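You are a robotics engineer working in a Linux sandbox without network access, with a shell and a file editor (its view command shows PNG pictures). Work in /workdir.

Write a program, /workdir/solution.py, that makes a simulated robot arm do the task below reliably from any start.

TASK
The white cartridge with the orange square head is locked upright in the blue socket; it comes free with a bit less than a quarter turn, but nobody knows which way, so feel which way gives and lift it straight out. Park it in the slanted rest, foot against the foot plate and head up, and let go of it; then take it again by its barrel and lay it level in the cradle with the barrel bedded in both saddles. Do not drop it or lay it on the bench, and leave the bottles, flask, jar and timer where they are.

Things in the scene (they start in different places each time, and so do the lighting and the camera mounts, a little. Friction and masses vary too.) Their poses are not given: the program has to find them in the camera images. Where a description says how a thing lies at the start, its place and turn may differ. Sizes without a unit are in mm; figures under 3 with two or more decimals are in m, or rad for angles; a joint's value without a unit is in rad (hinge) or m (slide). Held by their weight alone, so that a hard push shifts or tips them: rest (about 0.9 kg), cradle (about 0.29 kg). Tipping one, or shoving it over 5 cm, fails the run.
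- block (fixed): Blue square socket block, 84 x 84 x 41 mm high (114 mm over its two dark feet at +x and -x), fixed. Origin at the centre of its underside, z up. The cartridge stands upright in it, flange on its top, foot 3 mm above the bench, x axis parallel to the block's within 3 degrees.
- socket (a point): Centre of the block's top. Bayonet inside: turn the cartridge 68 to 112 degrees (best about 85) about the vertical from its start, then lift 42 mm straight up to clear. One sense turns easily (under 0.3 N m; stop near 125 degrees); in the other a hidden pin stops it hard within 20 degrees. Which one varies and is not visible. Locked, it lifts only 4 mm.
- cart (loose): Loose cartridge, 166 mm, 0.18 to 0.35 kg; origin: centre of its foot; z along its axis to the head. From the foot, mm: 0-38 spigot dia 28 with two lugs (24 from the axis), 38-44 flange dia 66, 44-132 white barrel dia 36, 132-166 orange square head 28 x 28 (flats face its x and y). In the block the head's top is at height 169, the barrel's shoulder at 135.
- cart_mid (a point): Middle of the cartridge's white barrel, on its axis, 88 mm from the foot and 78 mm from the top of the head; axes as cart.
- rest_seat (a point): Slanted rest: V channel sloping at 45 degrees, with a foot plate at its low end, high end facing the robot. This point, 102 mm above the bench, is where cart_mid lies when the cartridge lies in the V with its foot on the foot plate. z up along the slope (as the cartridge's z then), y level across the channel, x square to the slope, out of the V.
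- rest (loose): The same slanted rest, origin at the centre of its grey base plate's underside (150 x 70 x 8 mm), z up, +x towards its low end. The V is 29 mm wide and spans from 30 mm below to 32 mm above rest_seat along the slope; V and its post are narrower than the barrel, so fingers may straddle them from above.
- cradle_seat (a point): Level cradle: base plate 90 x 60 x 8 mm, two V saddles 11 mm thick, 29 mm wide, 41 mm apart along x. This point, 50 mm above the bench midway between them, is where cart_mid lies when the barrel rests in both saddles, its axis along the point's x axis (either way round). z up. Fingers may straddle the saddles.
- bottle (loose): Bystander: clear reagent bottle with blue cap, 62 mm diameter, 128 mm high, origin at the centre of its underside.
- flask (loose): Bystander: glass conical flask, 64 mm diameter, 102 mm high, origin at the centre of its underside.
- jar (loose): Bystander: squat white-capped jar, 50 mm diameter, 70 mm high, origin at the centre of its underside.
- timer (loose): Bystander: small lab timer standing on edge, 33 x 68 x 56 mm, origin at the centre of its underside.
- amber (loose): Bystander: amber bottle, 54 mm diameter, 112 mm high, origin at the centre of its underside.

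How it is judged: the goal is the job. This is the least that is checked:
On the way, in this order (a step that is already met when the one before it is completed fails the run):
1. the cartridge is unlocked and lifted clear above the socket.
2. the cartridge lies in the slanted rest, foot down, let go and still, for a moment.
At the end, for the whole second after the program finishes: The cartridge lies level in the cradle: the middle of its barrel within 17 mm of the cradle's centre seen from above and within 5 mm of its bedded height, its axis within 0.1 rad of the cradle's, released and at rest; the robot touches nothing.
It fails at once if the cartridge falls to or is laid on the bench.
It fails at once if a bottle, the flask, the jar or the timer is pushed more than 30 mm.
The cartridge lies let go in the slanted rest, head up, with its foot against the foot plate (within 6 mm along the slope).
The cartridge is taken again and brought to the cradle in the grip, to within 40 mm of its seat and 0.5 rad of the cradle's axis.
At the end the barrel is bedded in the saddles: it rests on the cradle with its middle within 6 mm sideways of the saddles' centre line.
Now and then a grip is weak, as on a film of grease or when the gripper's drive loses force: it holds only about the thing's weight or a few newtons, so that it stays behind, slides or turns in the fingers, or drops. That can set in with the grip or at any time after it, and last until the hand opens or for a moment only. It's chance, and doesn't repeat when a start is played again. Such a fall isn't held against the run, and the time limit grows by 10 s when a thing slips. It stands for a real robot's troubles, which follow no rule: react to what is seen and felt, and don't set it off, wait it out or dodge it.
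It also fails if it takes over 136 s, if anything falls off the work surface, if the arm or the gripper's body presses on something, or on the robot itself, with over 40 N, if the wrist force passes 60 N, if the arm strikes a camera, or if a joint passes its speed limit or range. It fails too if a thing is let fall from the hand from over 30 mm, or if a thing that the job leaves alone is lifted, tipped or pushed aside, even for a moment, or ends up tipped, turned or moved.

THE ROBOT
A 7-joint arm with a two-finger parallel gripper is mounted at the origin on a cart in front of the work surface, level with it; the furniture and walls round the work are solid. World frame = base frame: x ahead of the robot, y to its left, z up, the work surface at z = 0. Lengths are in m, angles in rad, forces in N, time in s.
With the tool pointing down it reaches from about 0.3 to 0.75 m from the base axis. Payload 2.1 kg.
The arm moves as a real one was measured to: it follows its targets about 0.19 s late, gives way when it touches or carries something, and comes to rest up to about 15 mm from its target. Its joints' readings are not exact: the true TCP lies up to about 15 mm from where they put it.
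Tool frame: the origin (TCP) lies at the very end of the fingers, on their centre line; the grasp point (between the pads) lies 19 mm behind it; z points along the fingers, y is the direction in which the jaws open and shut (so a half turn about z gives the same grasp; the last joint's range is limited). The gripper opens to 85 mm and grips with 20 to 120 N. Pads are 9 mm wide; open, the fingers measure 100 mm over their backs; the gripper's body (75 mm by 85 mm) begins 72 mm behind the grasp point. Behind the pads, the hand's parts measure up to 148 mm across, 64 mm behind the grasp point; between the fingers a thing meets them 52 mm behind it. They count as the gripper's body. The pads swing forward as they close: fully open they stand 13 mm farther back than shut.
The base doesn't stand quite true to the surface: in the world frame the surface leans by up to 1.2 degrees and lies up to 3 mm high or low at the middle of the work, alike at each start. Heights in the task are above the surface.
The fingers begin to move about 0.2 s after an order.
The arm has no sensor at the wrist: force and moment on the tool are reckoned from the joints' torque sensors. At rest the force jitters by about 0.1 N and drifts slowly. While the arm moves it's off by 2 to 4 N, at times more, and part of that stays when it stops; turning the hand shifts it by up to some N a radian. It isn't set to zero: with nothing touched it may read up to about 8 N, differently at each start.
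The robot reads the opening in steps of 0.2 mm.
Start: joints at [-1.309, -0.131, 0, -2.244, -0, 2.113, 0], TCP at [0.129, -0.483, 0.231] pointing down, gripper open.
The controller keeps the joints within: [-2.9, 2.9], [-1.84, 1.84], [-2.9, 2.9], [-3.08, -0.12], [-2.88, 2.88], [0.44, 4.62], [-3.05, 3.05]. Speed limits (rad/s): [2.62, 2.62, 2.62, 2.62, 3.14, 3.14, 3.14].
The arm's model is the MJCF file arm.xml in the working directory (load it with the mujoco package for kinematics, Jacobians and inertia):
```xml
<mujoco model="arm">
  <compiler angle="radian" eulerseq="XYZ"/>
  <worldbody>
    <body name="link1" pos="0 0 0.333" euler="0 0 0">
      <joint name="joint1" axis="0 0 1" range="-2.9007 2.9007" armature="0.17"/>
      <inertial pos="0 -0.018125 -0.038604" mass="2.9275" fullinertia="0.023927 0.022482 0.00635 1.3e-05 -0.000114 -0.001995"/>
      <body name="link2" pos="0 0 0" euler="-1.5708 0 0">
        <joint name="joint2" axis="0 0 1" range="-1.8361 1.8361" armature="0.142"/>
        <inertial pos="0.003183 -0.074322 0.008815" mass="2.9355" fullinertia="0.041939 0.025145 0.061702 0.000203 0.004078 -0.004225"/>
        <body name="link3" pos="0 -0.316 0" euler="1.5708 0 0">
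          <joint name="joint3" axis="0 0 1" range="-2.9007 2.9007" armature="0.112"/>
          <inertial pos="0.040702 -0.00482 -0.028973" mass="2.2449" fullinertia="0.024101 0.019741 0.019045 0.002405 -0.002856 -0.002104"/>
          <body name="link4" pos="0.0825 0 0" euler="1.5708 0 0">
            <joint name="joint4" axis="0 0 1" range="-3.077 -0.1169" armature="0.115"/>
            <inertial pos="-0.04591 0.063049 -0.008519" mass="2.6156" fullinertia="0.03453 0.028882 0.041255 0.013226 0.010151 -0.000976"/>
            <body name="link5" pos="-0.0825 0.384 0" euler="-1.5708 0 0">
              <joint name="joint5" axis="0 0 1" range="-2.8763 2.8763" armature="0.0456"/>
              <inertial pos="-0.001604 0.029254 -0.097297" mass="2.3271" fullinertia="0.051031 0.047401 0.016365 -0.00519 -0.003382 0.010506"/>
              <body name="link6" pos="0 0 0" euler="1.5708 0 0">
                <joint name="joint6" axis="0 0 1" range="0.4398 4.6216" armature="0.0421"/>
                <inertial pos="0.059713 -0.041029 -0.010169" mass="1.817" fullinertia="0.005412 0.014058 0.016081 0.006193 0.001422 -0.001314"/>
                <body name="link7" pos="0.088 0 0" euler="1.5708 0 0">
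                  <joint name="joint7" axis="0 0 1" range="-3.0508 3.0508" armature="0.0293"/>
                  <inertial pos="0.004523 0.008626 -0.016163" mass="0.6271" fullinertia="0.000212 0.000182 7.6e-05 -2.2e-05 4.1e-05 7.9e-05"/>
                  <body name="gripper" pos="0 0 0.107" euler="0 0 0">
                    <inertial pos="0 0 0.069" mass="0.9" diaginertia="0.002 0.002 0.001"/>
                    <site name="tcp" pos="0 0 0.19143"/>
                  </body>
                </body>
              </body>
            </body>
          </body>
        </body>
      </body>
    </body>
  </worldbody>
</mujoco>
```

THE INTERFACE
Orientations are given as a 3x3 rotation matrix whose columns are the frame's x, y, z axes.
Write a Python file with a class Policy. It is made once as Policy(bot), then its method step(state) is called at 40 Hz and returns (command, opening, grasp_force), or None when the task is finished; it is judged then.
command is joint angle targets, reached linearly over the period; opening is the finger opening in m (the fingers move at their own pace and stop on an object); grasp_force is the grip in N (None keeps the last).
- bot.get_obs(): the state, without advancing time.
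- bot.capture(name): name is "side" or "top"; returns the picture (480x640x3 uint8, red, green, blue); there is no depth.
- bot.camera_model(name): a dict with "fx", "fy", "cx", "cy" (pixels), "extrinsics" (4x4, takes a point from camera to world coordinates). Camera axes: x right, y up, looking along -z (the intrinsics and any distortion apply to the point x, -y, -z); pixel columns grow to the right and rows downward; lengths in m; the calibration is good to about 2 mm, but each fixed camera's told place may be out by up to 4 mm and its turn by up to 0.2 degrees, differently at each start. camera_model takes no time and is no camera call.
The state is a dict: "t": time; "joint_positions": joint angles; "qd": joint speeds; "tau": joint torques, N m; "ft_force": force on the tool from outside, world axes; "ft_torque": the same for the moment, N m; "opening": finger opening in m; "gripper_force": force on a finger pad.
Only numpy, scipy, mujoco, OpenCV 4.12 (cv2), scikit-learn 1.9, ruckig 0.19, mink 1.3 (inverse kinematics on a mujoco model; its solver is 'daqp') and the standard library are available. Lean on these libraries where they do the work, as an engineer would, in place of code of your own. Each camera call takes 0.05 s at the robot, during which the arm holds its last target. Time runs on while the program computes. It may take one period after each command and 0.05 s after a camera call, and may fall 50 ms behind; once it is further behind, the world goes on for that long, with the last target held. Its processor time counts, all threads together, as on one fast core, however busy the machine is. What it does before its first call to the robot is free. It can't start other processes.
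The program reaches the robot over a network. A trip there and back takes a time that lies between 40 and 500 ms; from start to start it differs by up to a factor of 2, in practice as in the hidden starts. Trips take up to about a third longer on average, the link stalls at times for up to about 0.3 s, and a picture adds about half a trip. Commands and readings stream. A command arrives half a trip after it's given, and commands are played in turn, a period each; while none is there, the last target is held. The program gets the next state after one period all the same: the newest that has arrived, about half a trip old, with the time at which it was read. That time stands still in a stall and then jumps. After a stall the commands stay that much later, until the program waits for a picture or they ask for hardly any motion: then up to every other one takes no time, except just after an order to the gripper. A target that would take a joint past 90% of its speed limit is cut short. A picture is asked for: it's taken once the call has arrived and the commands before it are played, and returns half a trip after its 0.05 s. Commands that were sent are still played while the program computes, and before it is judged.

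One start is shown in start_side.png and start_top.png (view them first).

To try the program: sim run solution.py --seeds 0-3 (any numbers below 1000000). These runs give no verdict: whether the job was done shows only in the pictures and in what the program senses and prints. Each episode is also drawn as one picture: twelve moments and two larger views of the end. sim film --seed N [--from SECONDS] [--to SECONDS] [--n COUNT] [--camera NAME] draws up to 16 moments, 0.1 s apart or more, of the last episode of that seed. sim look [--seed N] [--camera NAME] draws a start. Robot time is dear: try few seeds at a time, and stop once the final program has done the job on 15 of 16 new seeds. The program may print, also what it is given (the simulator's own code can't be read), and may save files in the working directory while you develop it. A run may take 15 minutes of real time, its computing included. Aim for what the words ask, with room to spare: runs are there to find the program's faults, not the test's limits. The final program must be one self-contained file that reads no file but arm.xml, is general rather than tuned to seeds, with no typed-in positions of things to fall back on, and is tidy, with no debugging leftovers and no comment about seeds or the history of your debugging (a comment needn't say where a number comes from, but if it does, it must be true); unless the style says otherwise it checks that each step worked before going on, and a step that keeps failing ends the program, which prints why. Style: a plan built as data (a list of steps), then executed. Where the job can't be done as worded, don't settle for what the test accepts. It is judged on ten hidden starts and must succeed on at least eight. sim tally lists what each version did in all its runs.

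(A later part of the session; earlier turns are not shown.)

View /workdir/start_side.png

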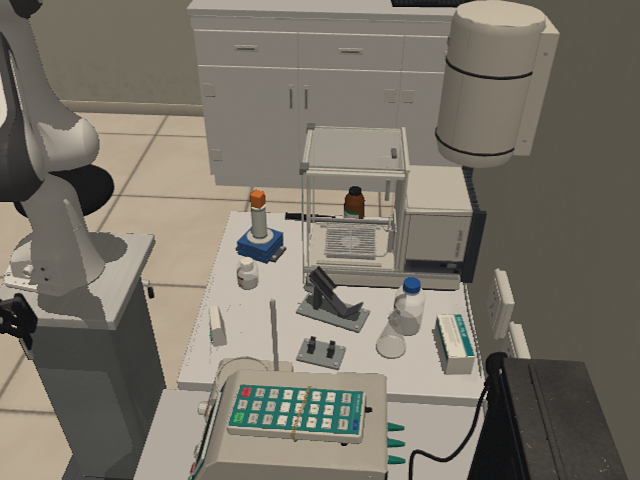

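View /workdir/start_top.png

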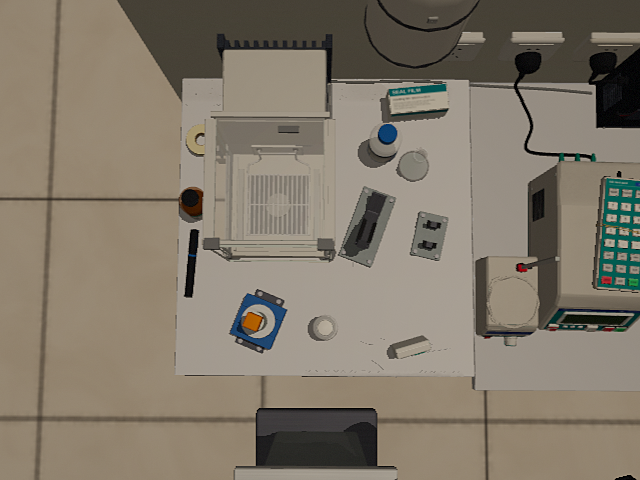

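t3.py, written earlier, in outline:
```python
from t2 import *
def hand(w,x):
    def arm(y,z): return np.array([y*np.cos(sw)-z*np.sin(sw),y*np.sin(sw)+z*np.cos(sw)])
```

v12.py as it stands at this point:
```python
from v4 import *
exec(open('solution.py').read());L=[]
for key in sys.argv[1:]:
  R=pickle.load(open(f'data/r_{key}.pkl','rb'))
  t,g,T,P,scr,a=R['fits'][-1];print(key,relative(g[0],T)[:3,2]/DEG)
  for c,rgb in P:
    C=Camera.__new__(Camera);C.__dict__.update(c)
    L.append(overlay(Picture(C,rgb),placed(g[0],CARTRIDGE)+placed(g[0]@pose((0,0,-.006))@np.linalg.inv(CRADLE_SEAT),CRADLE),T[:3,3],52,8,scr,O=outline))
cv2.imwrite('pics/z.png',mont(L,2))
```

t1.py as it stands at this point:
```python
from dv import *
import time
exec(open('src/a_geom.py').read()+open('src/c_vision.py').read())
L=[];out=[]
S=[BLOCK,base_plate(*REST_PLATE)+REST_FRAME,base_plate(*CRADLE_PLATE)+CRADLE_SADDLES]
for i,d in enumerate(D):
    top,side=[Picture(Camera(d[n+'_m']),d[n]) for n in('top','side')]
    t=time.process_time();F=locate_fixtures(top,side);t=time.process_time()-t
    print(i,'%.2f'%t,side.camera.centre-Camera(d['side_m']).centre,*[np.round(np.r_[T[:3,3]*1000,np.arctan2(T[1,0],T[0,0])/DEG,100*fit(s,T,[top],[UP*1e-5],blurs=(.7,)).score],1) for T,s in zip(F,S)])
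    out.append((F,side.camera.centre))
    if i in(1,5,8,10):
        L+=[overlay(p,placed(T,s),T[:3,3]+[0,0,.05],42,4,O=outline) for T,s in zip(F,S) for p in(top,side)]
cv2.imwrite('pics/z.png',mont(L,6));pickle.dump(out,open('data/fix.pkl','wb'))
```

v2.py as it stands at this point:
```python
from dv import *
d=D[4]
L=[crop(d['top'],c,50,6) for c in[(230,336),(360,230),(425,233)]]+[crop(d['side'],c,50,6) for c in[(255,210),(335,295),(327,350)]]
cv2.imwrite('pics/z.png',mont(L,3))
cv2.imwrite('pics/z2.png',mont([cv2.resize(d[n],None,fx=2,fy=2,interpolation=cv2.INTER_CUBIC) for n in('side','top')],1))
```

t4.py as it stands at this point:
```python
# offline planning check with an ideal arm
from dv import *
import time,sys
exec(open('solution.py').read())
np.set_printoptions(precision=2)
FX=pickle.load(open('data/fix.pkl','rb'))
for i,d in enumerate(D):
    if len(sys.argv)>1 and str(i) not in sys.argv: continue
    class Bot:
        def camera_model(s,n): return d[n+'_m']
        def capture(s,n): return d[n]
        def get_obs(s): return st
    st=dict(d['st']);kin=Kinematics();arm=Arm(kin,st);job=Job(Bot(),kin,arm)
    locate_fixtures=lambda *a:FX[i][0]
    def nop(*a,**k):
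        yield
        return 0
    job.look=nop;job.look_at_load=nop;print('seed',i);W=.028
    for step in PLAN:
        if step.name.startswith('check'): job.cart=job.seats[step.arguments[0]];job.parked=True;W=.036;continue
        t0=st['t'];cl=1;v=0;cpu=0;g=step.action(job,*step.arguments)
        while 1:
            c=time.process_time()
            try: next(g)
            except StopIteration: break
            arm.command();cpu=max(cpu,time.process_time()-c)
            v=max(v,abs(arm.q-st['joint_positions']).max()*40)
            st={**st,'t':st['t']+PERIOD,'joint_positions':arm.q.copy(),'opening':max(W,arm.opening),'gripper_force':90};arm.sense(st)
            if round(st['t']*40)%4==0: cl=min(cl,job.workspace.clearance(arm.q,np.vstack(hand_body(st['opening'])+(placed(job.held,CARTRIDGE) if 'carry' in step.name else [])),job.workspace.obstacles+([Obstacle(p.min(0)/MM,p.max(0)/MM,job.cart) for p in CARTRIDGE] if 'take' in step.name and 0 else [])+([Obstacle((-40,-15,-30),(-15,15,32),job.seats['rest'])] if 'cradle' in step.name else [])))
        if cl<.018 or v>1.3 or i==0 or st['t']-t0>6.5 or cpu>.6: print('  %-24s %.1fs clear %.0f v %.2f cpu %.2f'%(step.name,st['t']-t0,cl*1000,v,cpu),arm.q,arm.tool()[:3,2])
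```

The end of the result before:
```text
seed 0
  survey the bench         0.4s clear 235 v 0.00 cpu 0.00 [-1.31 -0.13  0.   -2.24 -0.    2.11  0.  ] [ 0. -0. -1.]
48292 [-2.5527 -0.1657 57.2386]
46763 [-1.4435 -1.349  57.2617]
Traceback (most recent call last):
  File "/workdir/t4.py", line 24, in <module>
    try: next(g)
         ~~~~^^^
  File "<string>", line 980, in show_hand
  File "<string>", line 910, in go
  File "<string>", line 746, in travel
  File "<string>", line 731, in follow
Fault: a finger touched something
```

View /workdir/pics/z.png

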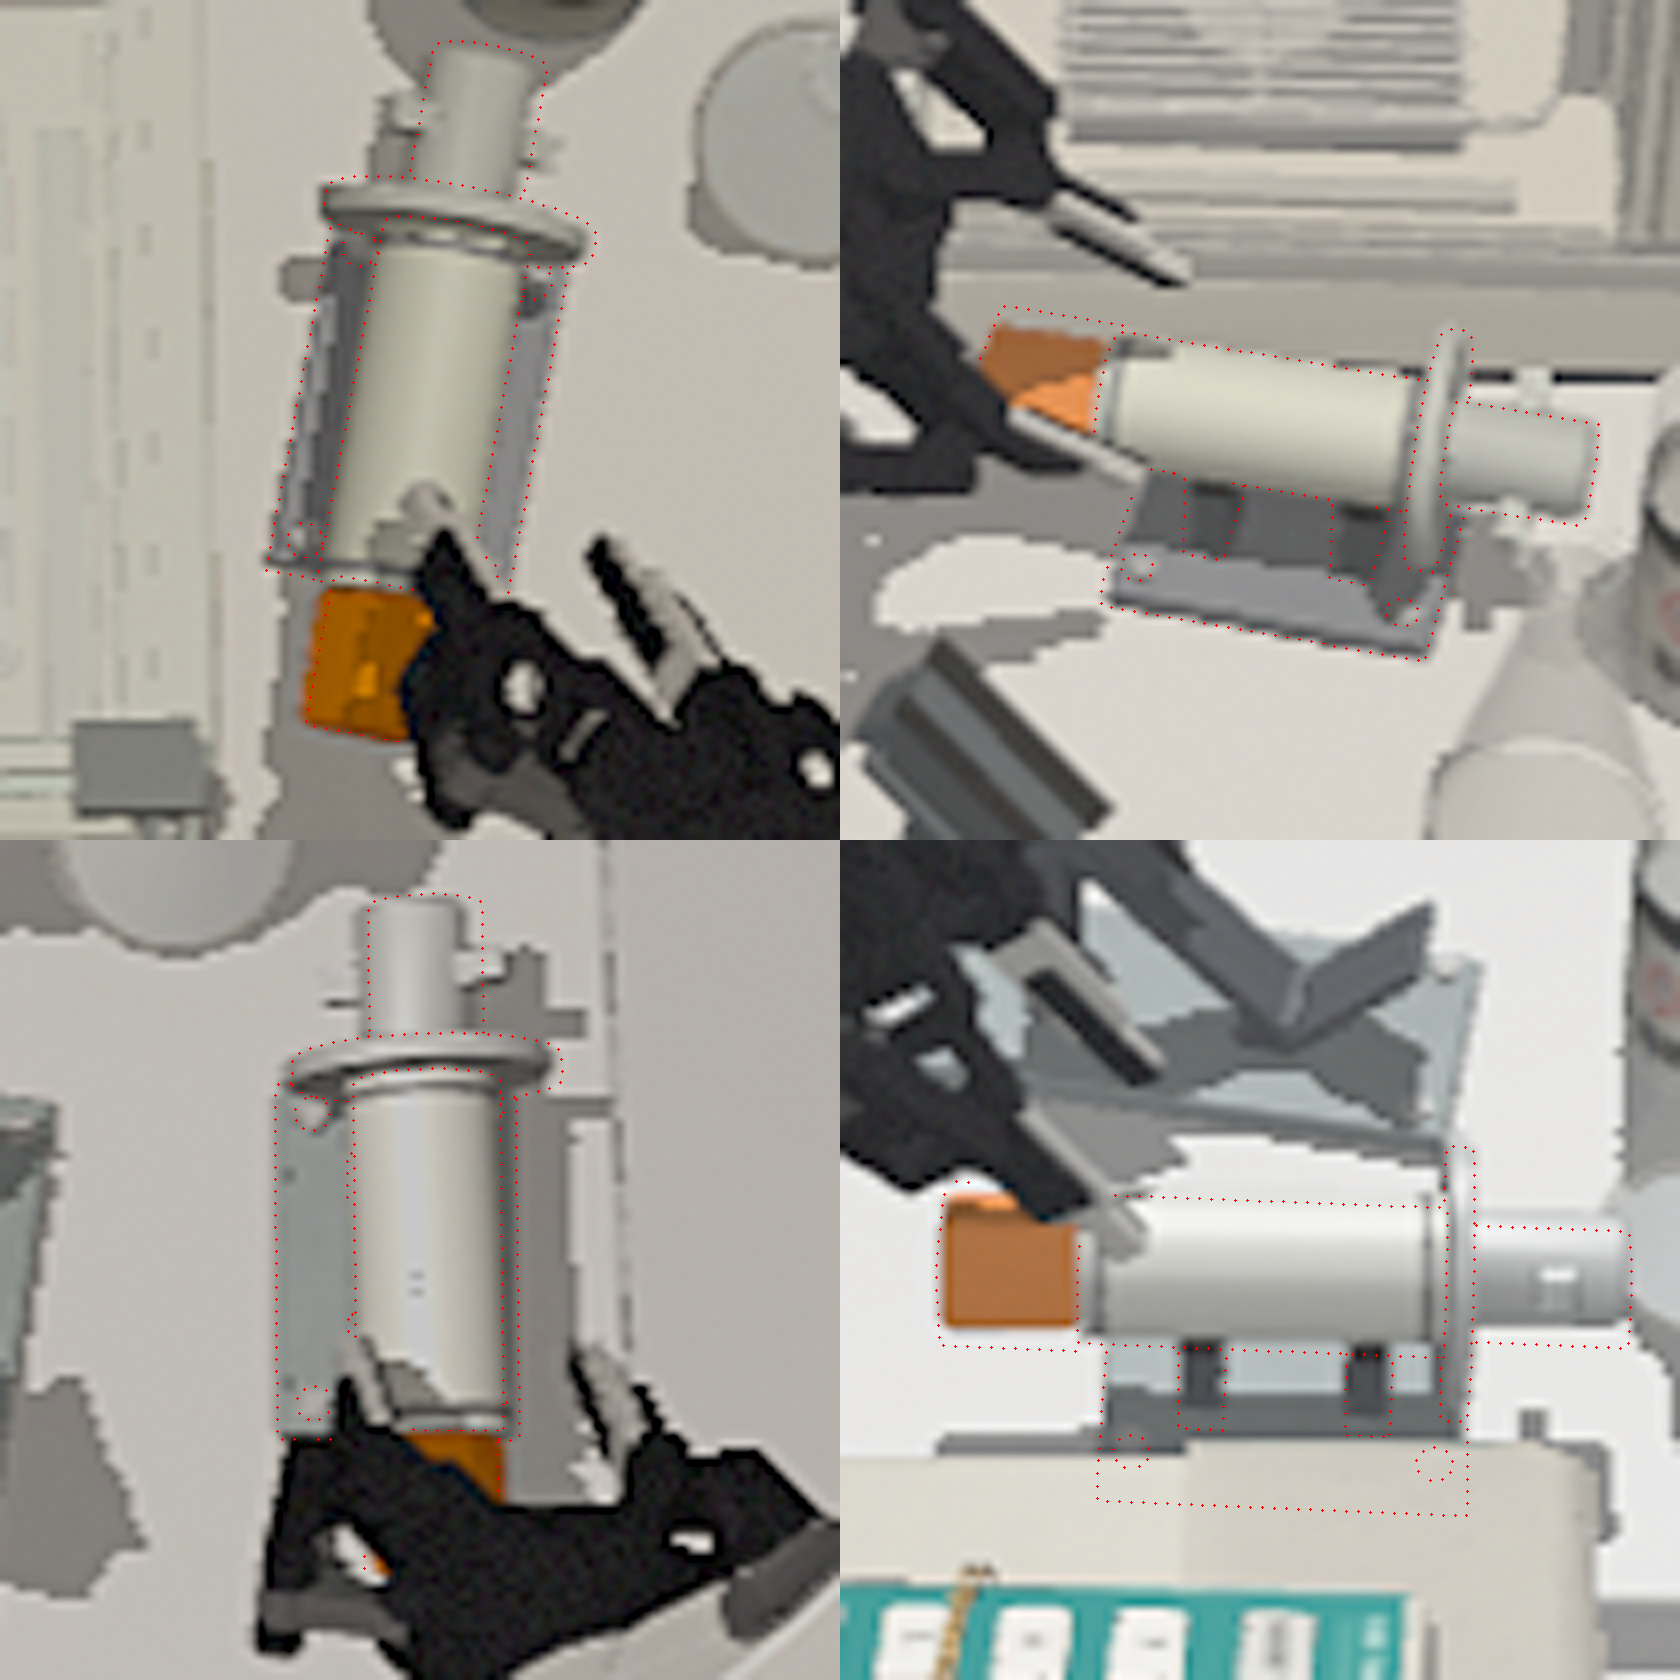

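```bash
cd /workdir; export OMP_NUM_THREADS=1; sed -i "s/'gripper_force':90/'gripper_force':90*(arm.opening==0)/" t4.py; python t4.py | cut -c1-120 > o4 &
cat > t6.py <<'E'
from t3 import *
import glob
def cam(d):
    c=Camera.__new__(Camera);c.__dict__.update(d);return c
V=[]
for key in('48292','46763','48308','45499'):
    R=pickle.load(open(f'data/r_{key}.pkl','rb'))
    for st,n,rgb,T in R['pics'][2:]:
        c=cam(R['cams'][n])
        if angle_between(-T[:3,2],c.position-T[:3,3])>.44: V.append([T,st['opening'],Picture(c,rgb),key,st['t'],n])
V=V[:13]+V[13::2];print(len(V))
x={'dz':.7,'r1':6,'t1':6,'r2':6,'t2':12,'r3':5,'t3':14,'r4':6,'t4':9,'t5':9,'t6':5,'y0':7,'y1':15,'y2':13,'z1':23,'bz':-143,'bx':11,'by':40,'bx2':21,'by2':23,'bz2':-103}
exec(open('src/a_geom.py').read())
for v in V:
    ac=pose_from_axes((0,0,0),v[2].camera.position-v[0][:3,3],(1,0,0))[:3,:3].T
    f=fit(hand_body(v[1]),v[0],[v[2]],.003*ac[:2],[ac[2]*DEG],screens=hulls(placed(v[0],WRIST)),dark=True);print(v[3:],np.round(difference(v[0],f.pose)[0]*1000,1),np.round(difference(v[0],f.pose)[1]@ac[2]/DEG,1),round(f.score,2))
cv2.imwrite('pics/z2.png',mont([overlay(v[2],placed(v[0],hand_body(v[1])+hand_pads(v[1])),apply(v[0],[0,0,-.08]),60,4,hulls(placed(v[0],WRIST)),True,outline) for v in V][:12],4))
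E
python t6.py; wait; cat o4
```

View /workdir/pics/z2.png

```text
39
['48292', 6.7083, 'top'] [-5.   3.3 -0.3] -0.4 0.64
['48292', 7.2333, 'side'] [-5.4 -2.2 -1.8] -0.8 0.68
['48292', 10.2667, 'side'] [0.9 1.6 2.3] -0.3 0.63
['48292', 29.425, 'side'] [-0.2 -0.5 -0.7] 0.0 0.61
['48292', 36.225, 'top'] [-2.2  1.3 -0.4] -0.9 0.63
['48292', 36.7667, 'side'] [-0.1 -0.9 -1. ] 0.1 0.7
['48292', 44.475, 'top'] [ 0.1  0.6 -0.1] -0.1 0.63
['48292', 45.0, 'side'] [1.1 0.2 0.1] -0.1 0.7
['48292', 48.8167, 'side'] [3.9 0.7 0.6] -0.1 0.55
['48292', 54.5083, 'side'] [-1.   0.9  0.9] -0.9 0.56
['48292', 61.3917, 'top'] [-1.1 -1.1 -0.1] 0.1 0.57
['48292', 61.925, 'side'] [-0.8 -0.7 -0.8] 0.0 0.6
['48292', 71.225, 'top'] [ 0.3 -1.   0.1] -0.2 0.61
['48292', 71.7917, 'side'] [0.  0.4 0.5] -0.0 0.65
['46763', 7.0333, 'side'] [-0.8 -3.4 -4.3] -0.6 0.64
['46763', 28.3, 'side'] [-0.6 -0.2 -0.1] -0.3 0.62
['46763', 35.0833, 'side'] [-1.7 -1.1 -1.3] -0.1 0.57
['46763', 44.6417, 'side'] [1.1 0.2 0.2] 0.3 0.58
['46763', 48.2167, 'side'] [ 0.2 -0.3 -0.4] 0.1 0.56
['46763', 57.2667, 'side'] [-0.6 -0.2 -0.1] -0.3 0.55
['46763', 66.9917, 'side'] [-0.1  0.6  0.6] -0.0 0.63
['46763', 72.8, 'side'] [-1.3 -0.8 -0.8] -0.7 0.58
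['46763', 81.2417, 'side'] [-0.2  0.9  0.8] -0.1 0.58
['48308', 6.95, 'side'] [-3.3 -5.  -5.8] -0.8 0.6
['48308', 27.85, 'side'] [-0.9 -1.5 -2.1] -0.4 0.59
['48308', 35.1, 'side'] [-0.1 -0.1 -0.2] 0.0 0.59
['48308', 44.6417, 'side'] [0.2 0.6 0.7] -0.3 0.6
['48308', 53.8583, 'side'] [-0.6  0.8  0.9] -0.4 0.56
['48308', 58.55, 'side'] [-2.9 -1.1 -1. ] -0.7 0.59
['48308', 68.1417, 'side'] [ 0.3 -0.2 -0.2] -0.1 0.64
['45499', 7.5583, 'side'] [ 1.4 -3.7 -5.2] -0.7 0.6
['45499', 24.1167, 'side'] [ 0.3 -0.7 -1.1] -0.0 0.58
['45499', 31.3833, 'side'] [-0.3 -0.2 -0.2] 0.2 0.6
['45499', 41.0333, 'side'] [1.1 0.6 0.5] 0.4 0.6
['45499', 50.7083, 'side'] [-0.   0.6  0.6] -0.2 0.52
['45499', 58.3917, 'side'] [0.1 2.  2.4] 0.7 0.63
['45499', 66.6, 'side'] [-0.8 -0.5 -0.5] 0.7 0.6
['45499', 73.9667, 'side'] [ 0.  -0.2 -0.2] -0.3 0.65
['45499', 82.625, 'side'] [0.7 0.5 0.5] 0.2 0.6
seed 0
  survey the bench         0.4s clear 235 v 0.00 cpu 0.00 [-1.31 -0.13  0.   -2.24 -0.    2.11  0.  ] [ 0. -0. -1.]
  calibrate the hand       2.6s clear 61 v 0.77 cpu 0.05 [ 0.1  -0.27 -0.29 -2.76  0.49  3.07 -0.67] [ 0.55 -0.   -0.83]
  take the head            5.7s clear 32 v 1.22 cpu 0.80 [ 0.28 -0.07 -0.   -2.42 -0.    2.36  0.77] [-0. -0. -1.]
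  unlock                   6.2s clear 21 v 0.61 cpu 0.00 [ 0.33 -0.07 -0.05 -2.42 -0.    2.36 -0.75] [ 0. -0. -1.]
  lift out of the socket   2.5s clear 22 v 0.13 cpu 0.00 [ 0.33 -0.17 -0.05 -2.34 -0.01  2.17 -0.74] [ 0. -0. -1.]
  carry to the rest        4.3s clear 24 v 1.14 cpu 0.35 [-0.11  0.21 -0.08 -2.47  0.18  3.47  1.48] [ 0.68 -0.2  -0.71]
  set down in the rest     3.5s clear 56 v 0.11 cpu 0.00 [-0.15  0.26 -0.04 -2.53  0.14  3.58  1.52] [ 0.68 -0.2  -0.71]
  let go in the rest       1.4s clear 60 v 0.25 cpu 0.00 [-0.09  0.05 -0.07 -2.67  0.24  3.51  1.44] [ 0.68 -0.2  -0.71]
  take the barrel          5.3s clear 32 v 0.89 cpu 0.28 [-0.24  0.63  0.   -1.54  0.    2.08  0.04] [-0.08  0.02 -1.  ]
  lift by the barrel       1.3s clear 30 v 0.16 cpu 0.01 [-0.24  0.67  0.   -1.39  0.    1.97  0.04] [-0.08  0.02 -1.  ]
  carry to the cradle      5.3s clear 21 v 0.64 cpu 0.21 [-0.95  0.44  0.39 -2.38 -0.53  3.46  0.05] [ 0.64 -0.08 -0.77]
  set down in the cradle   3.4s clear 31 v 0.15 cpu 0.00 [-0.82  0.56  0.27 -2.34 -0.45  3.55 -0.03] [ 0.64 -0.08 -0.77]
  let go in the cradle     1.4s clear 27 v 0.24 cpu 0.00 [-0.99  0.39  0.38 -2.48 -0.57  3.51  0.06] [ 0.64 -0.08 -0.77]
seed 1
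  carry to the cradle      5.8s clear 11 v 0.63 cpu 0.36 [-1.18  0.79  0.78 -2.28 -0.82  3.48  0.58] [ 0.72  0.3  -0.63]
seed 2
seed 3
seed 4
  carry to the rest        5.0s clear 14 v 0.84 cpu 1.15 [ 0.21  0.16 -0.17 -2.54  0.7   3.52  1.2 ] [ 0.67 -0.23 -0.71]
  set down in the rest     3.5s clear 14 v 0.20 cpu 0.00 [ 0.13  0.21 -0.1  -2.62  0.52  3.63  1.38] [ 0.67 -0.23 -0.71]
seed 5
seed 6
seed 7
  carry to the rest        6.9s clear 32 v 0.66 cpu 0.60 [-1.19  0.37  0.59 -2.28 -0.92  3.37 -1.15] [ 0.7  -0.1  -0.71]
  carry to the cradle      6.2s clear 12 v 0.65 cpu 0.31 [-0.87  0.53  0.47 -2.34 -0.8   3.52  0.59] [ 0.68  0.16 -0.72]
seed 8
seed 9
  carry to the cradle      7.0s clear 16 v 0.68 cpu 1.50 [-1.54  0.86  1.09 -2.49 -0.46  3.29 -0.1 ] [ 0.64  0.38 -0.66]
seed 10
  unlock                   6.2s clear 16 v 0.61 cpu 0.00 [ 0.3  -0.06 -0.04 -2.41 -0.    2.36 -0.91] [ 0. -0. -1.]
  lift out of the socket   2.5s clear 16 v 0.13 cpu 0.00 [ 0.3  -0.16 -0.04 -2.33 -0.01  2.17 -0.91] [ 0. -0. -1.]
  carry to the rest        5.0s clear 16 v 0.83 cpu 0.69 [ 0.2   0.14 -0.16 -2.56  0.72  3.54  1.19] [ 0.66 -0.24 -0.71]
seed 11
  carry to the cradle      5.4s clear 11 v 0.63 cpu 0.23 [-0.83  0.54  0.47 -2.31 -0.71  3.5   0.56] [ 0.68  0.14 -0.72]
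```

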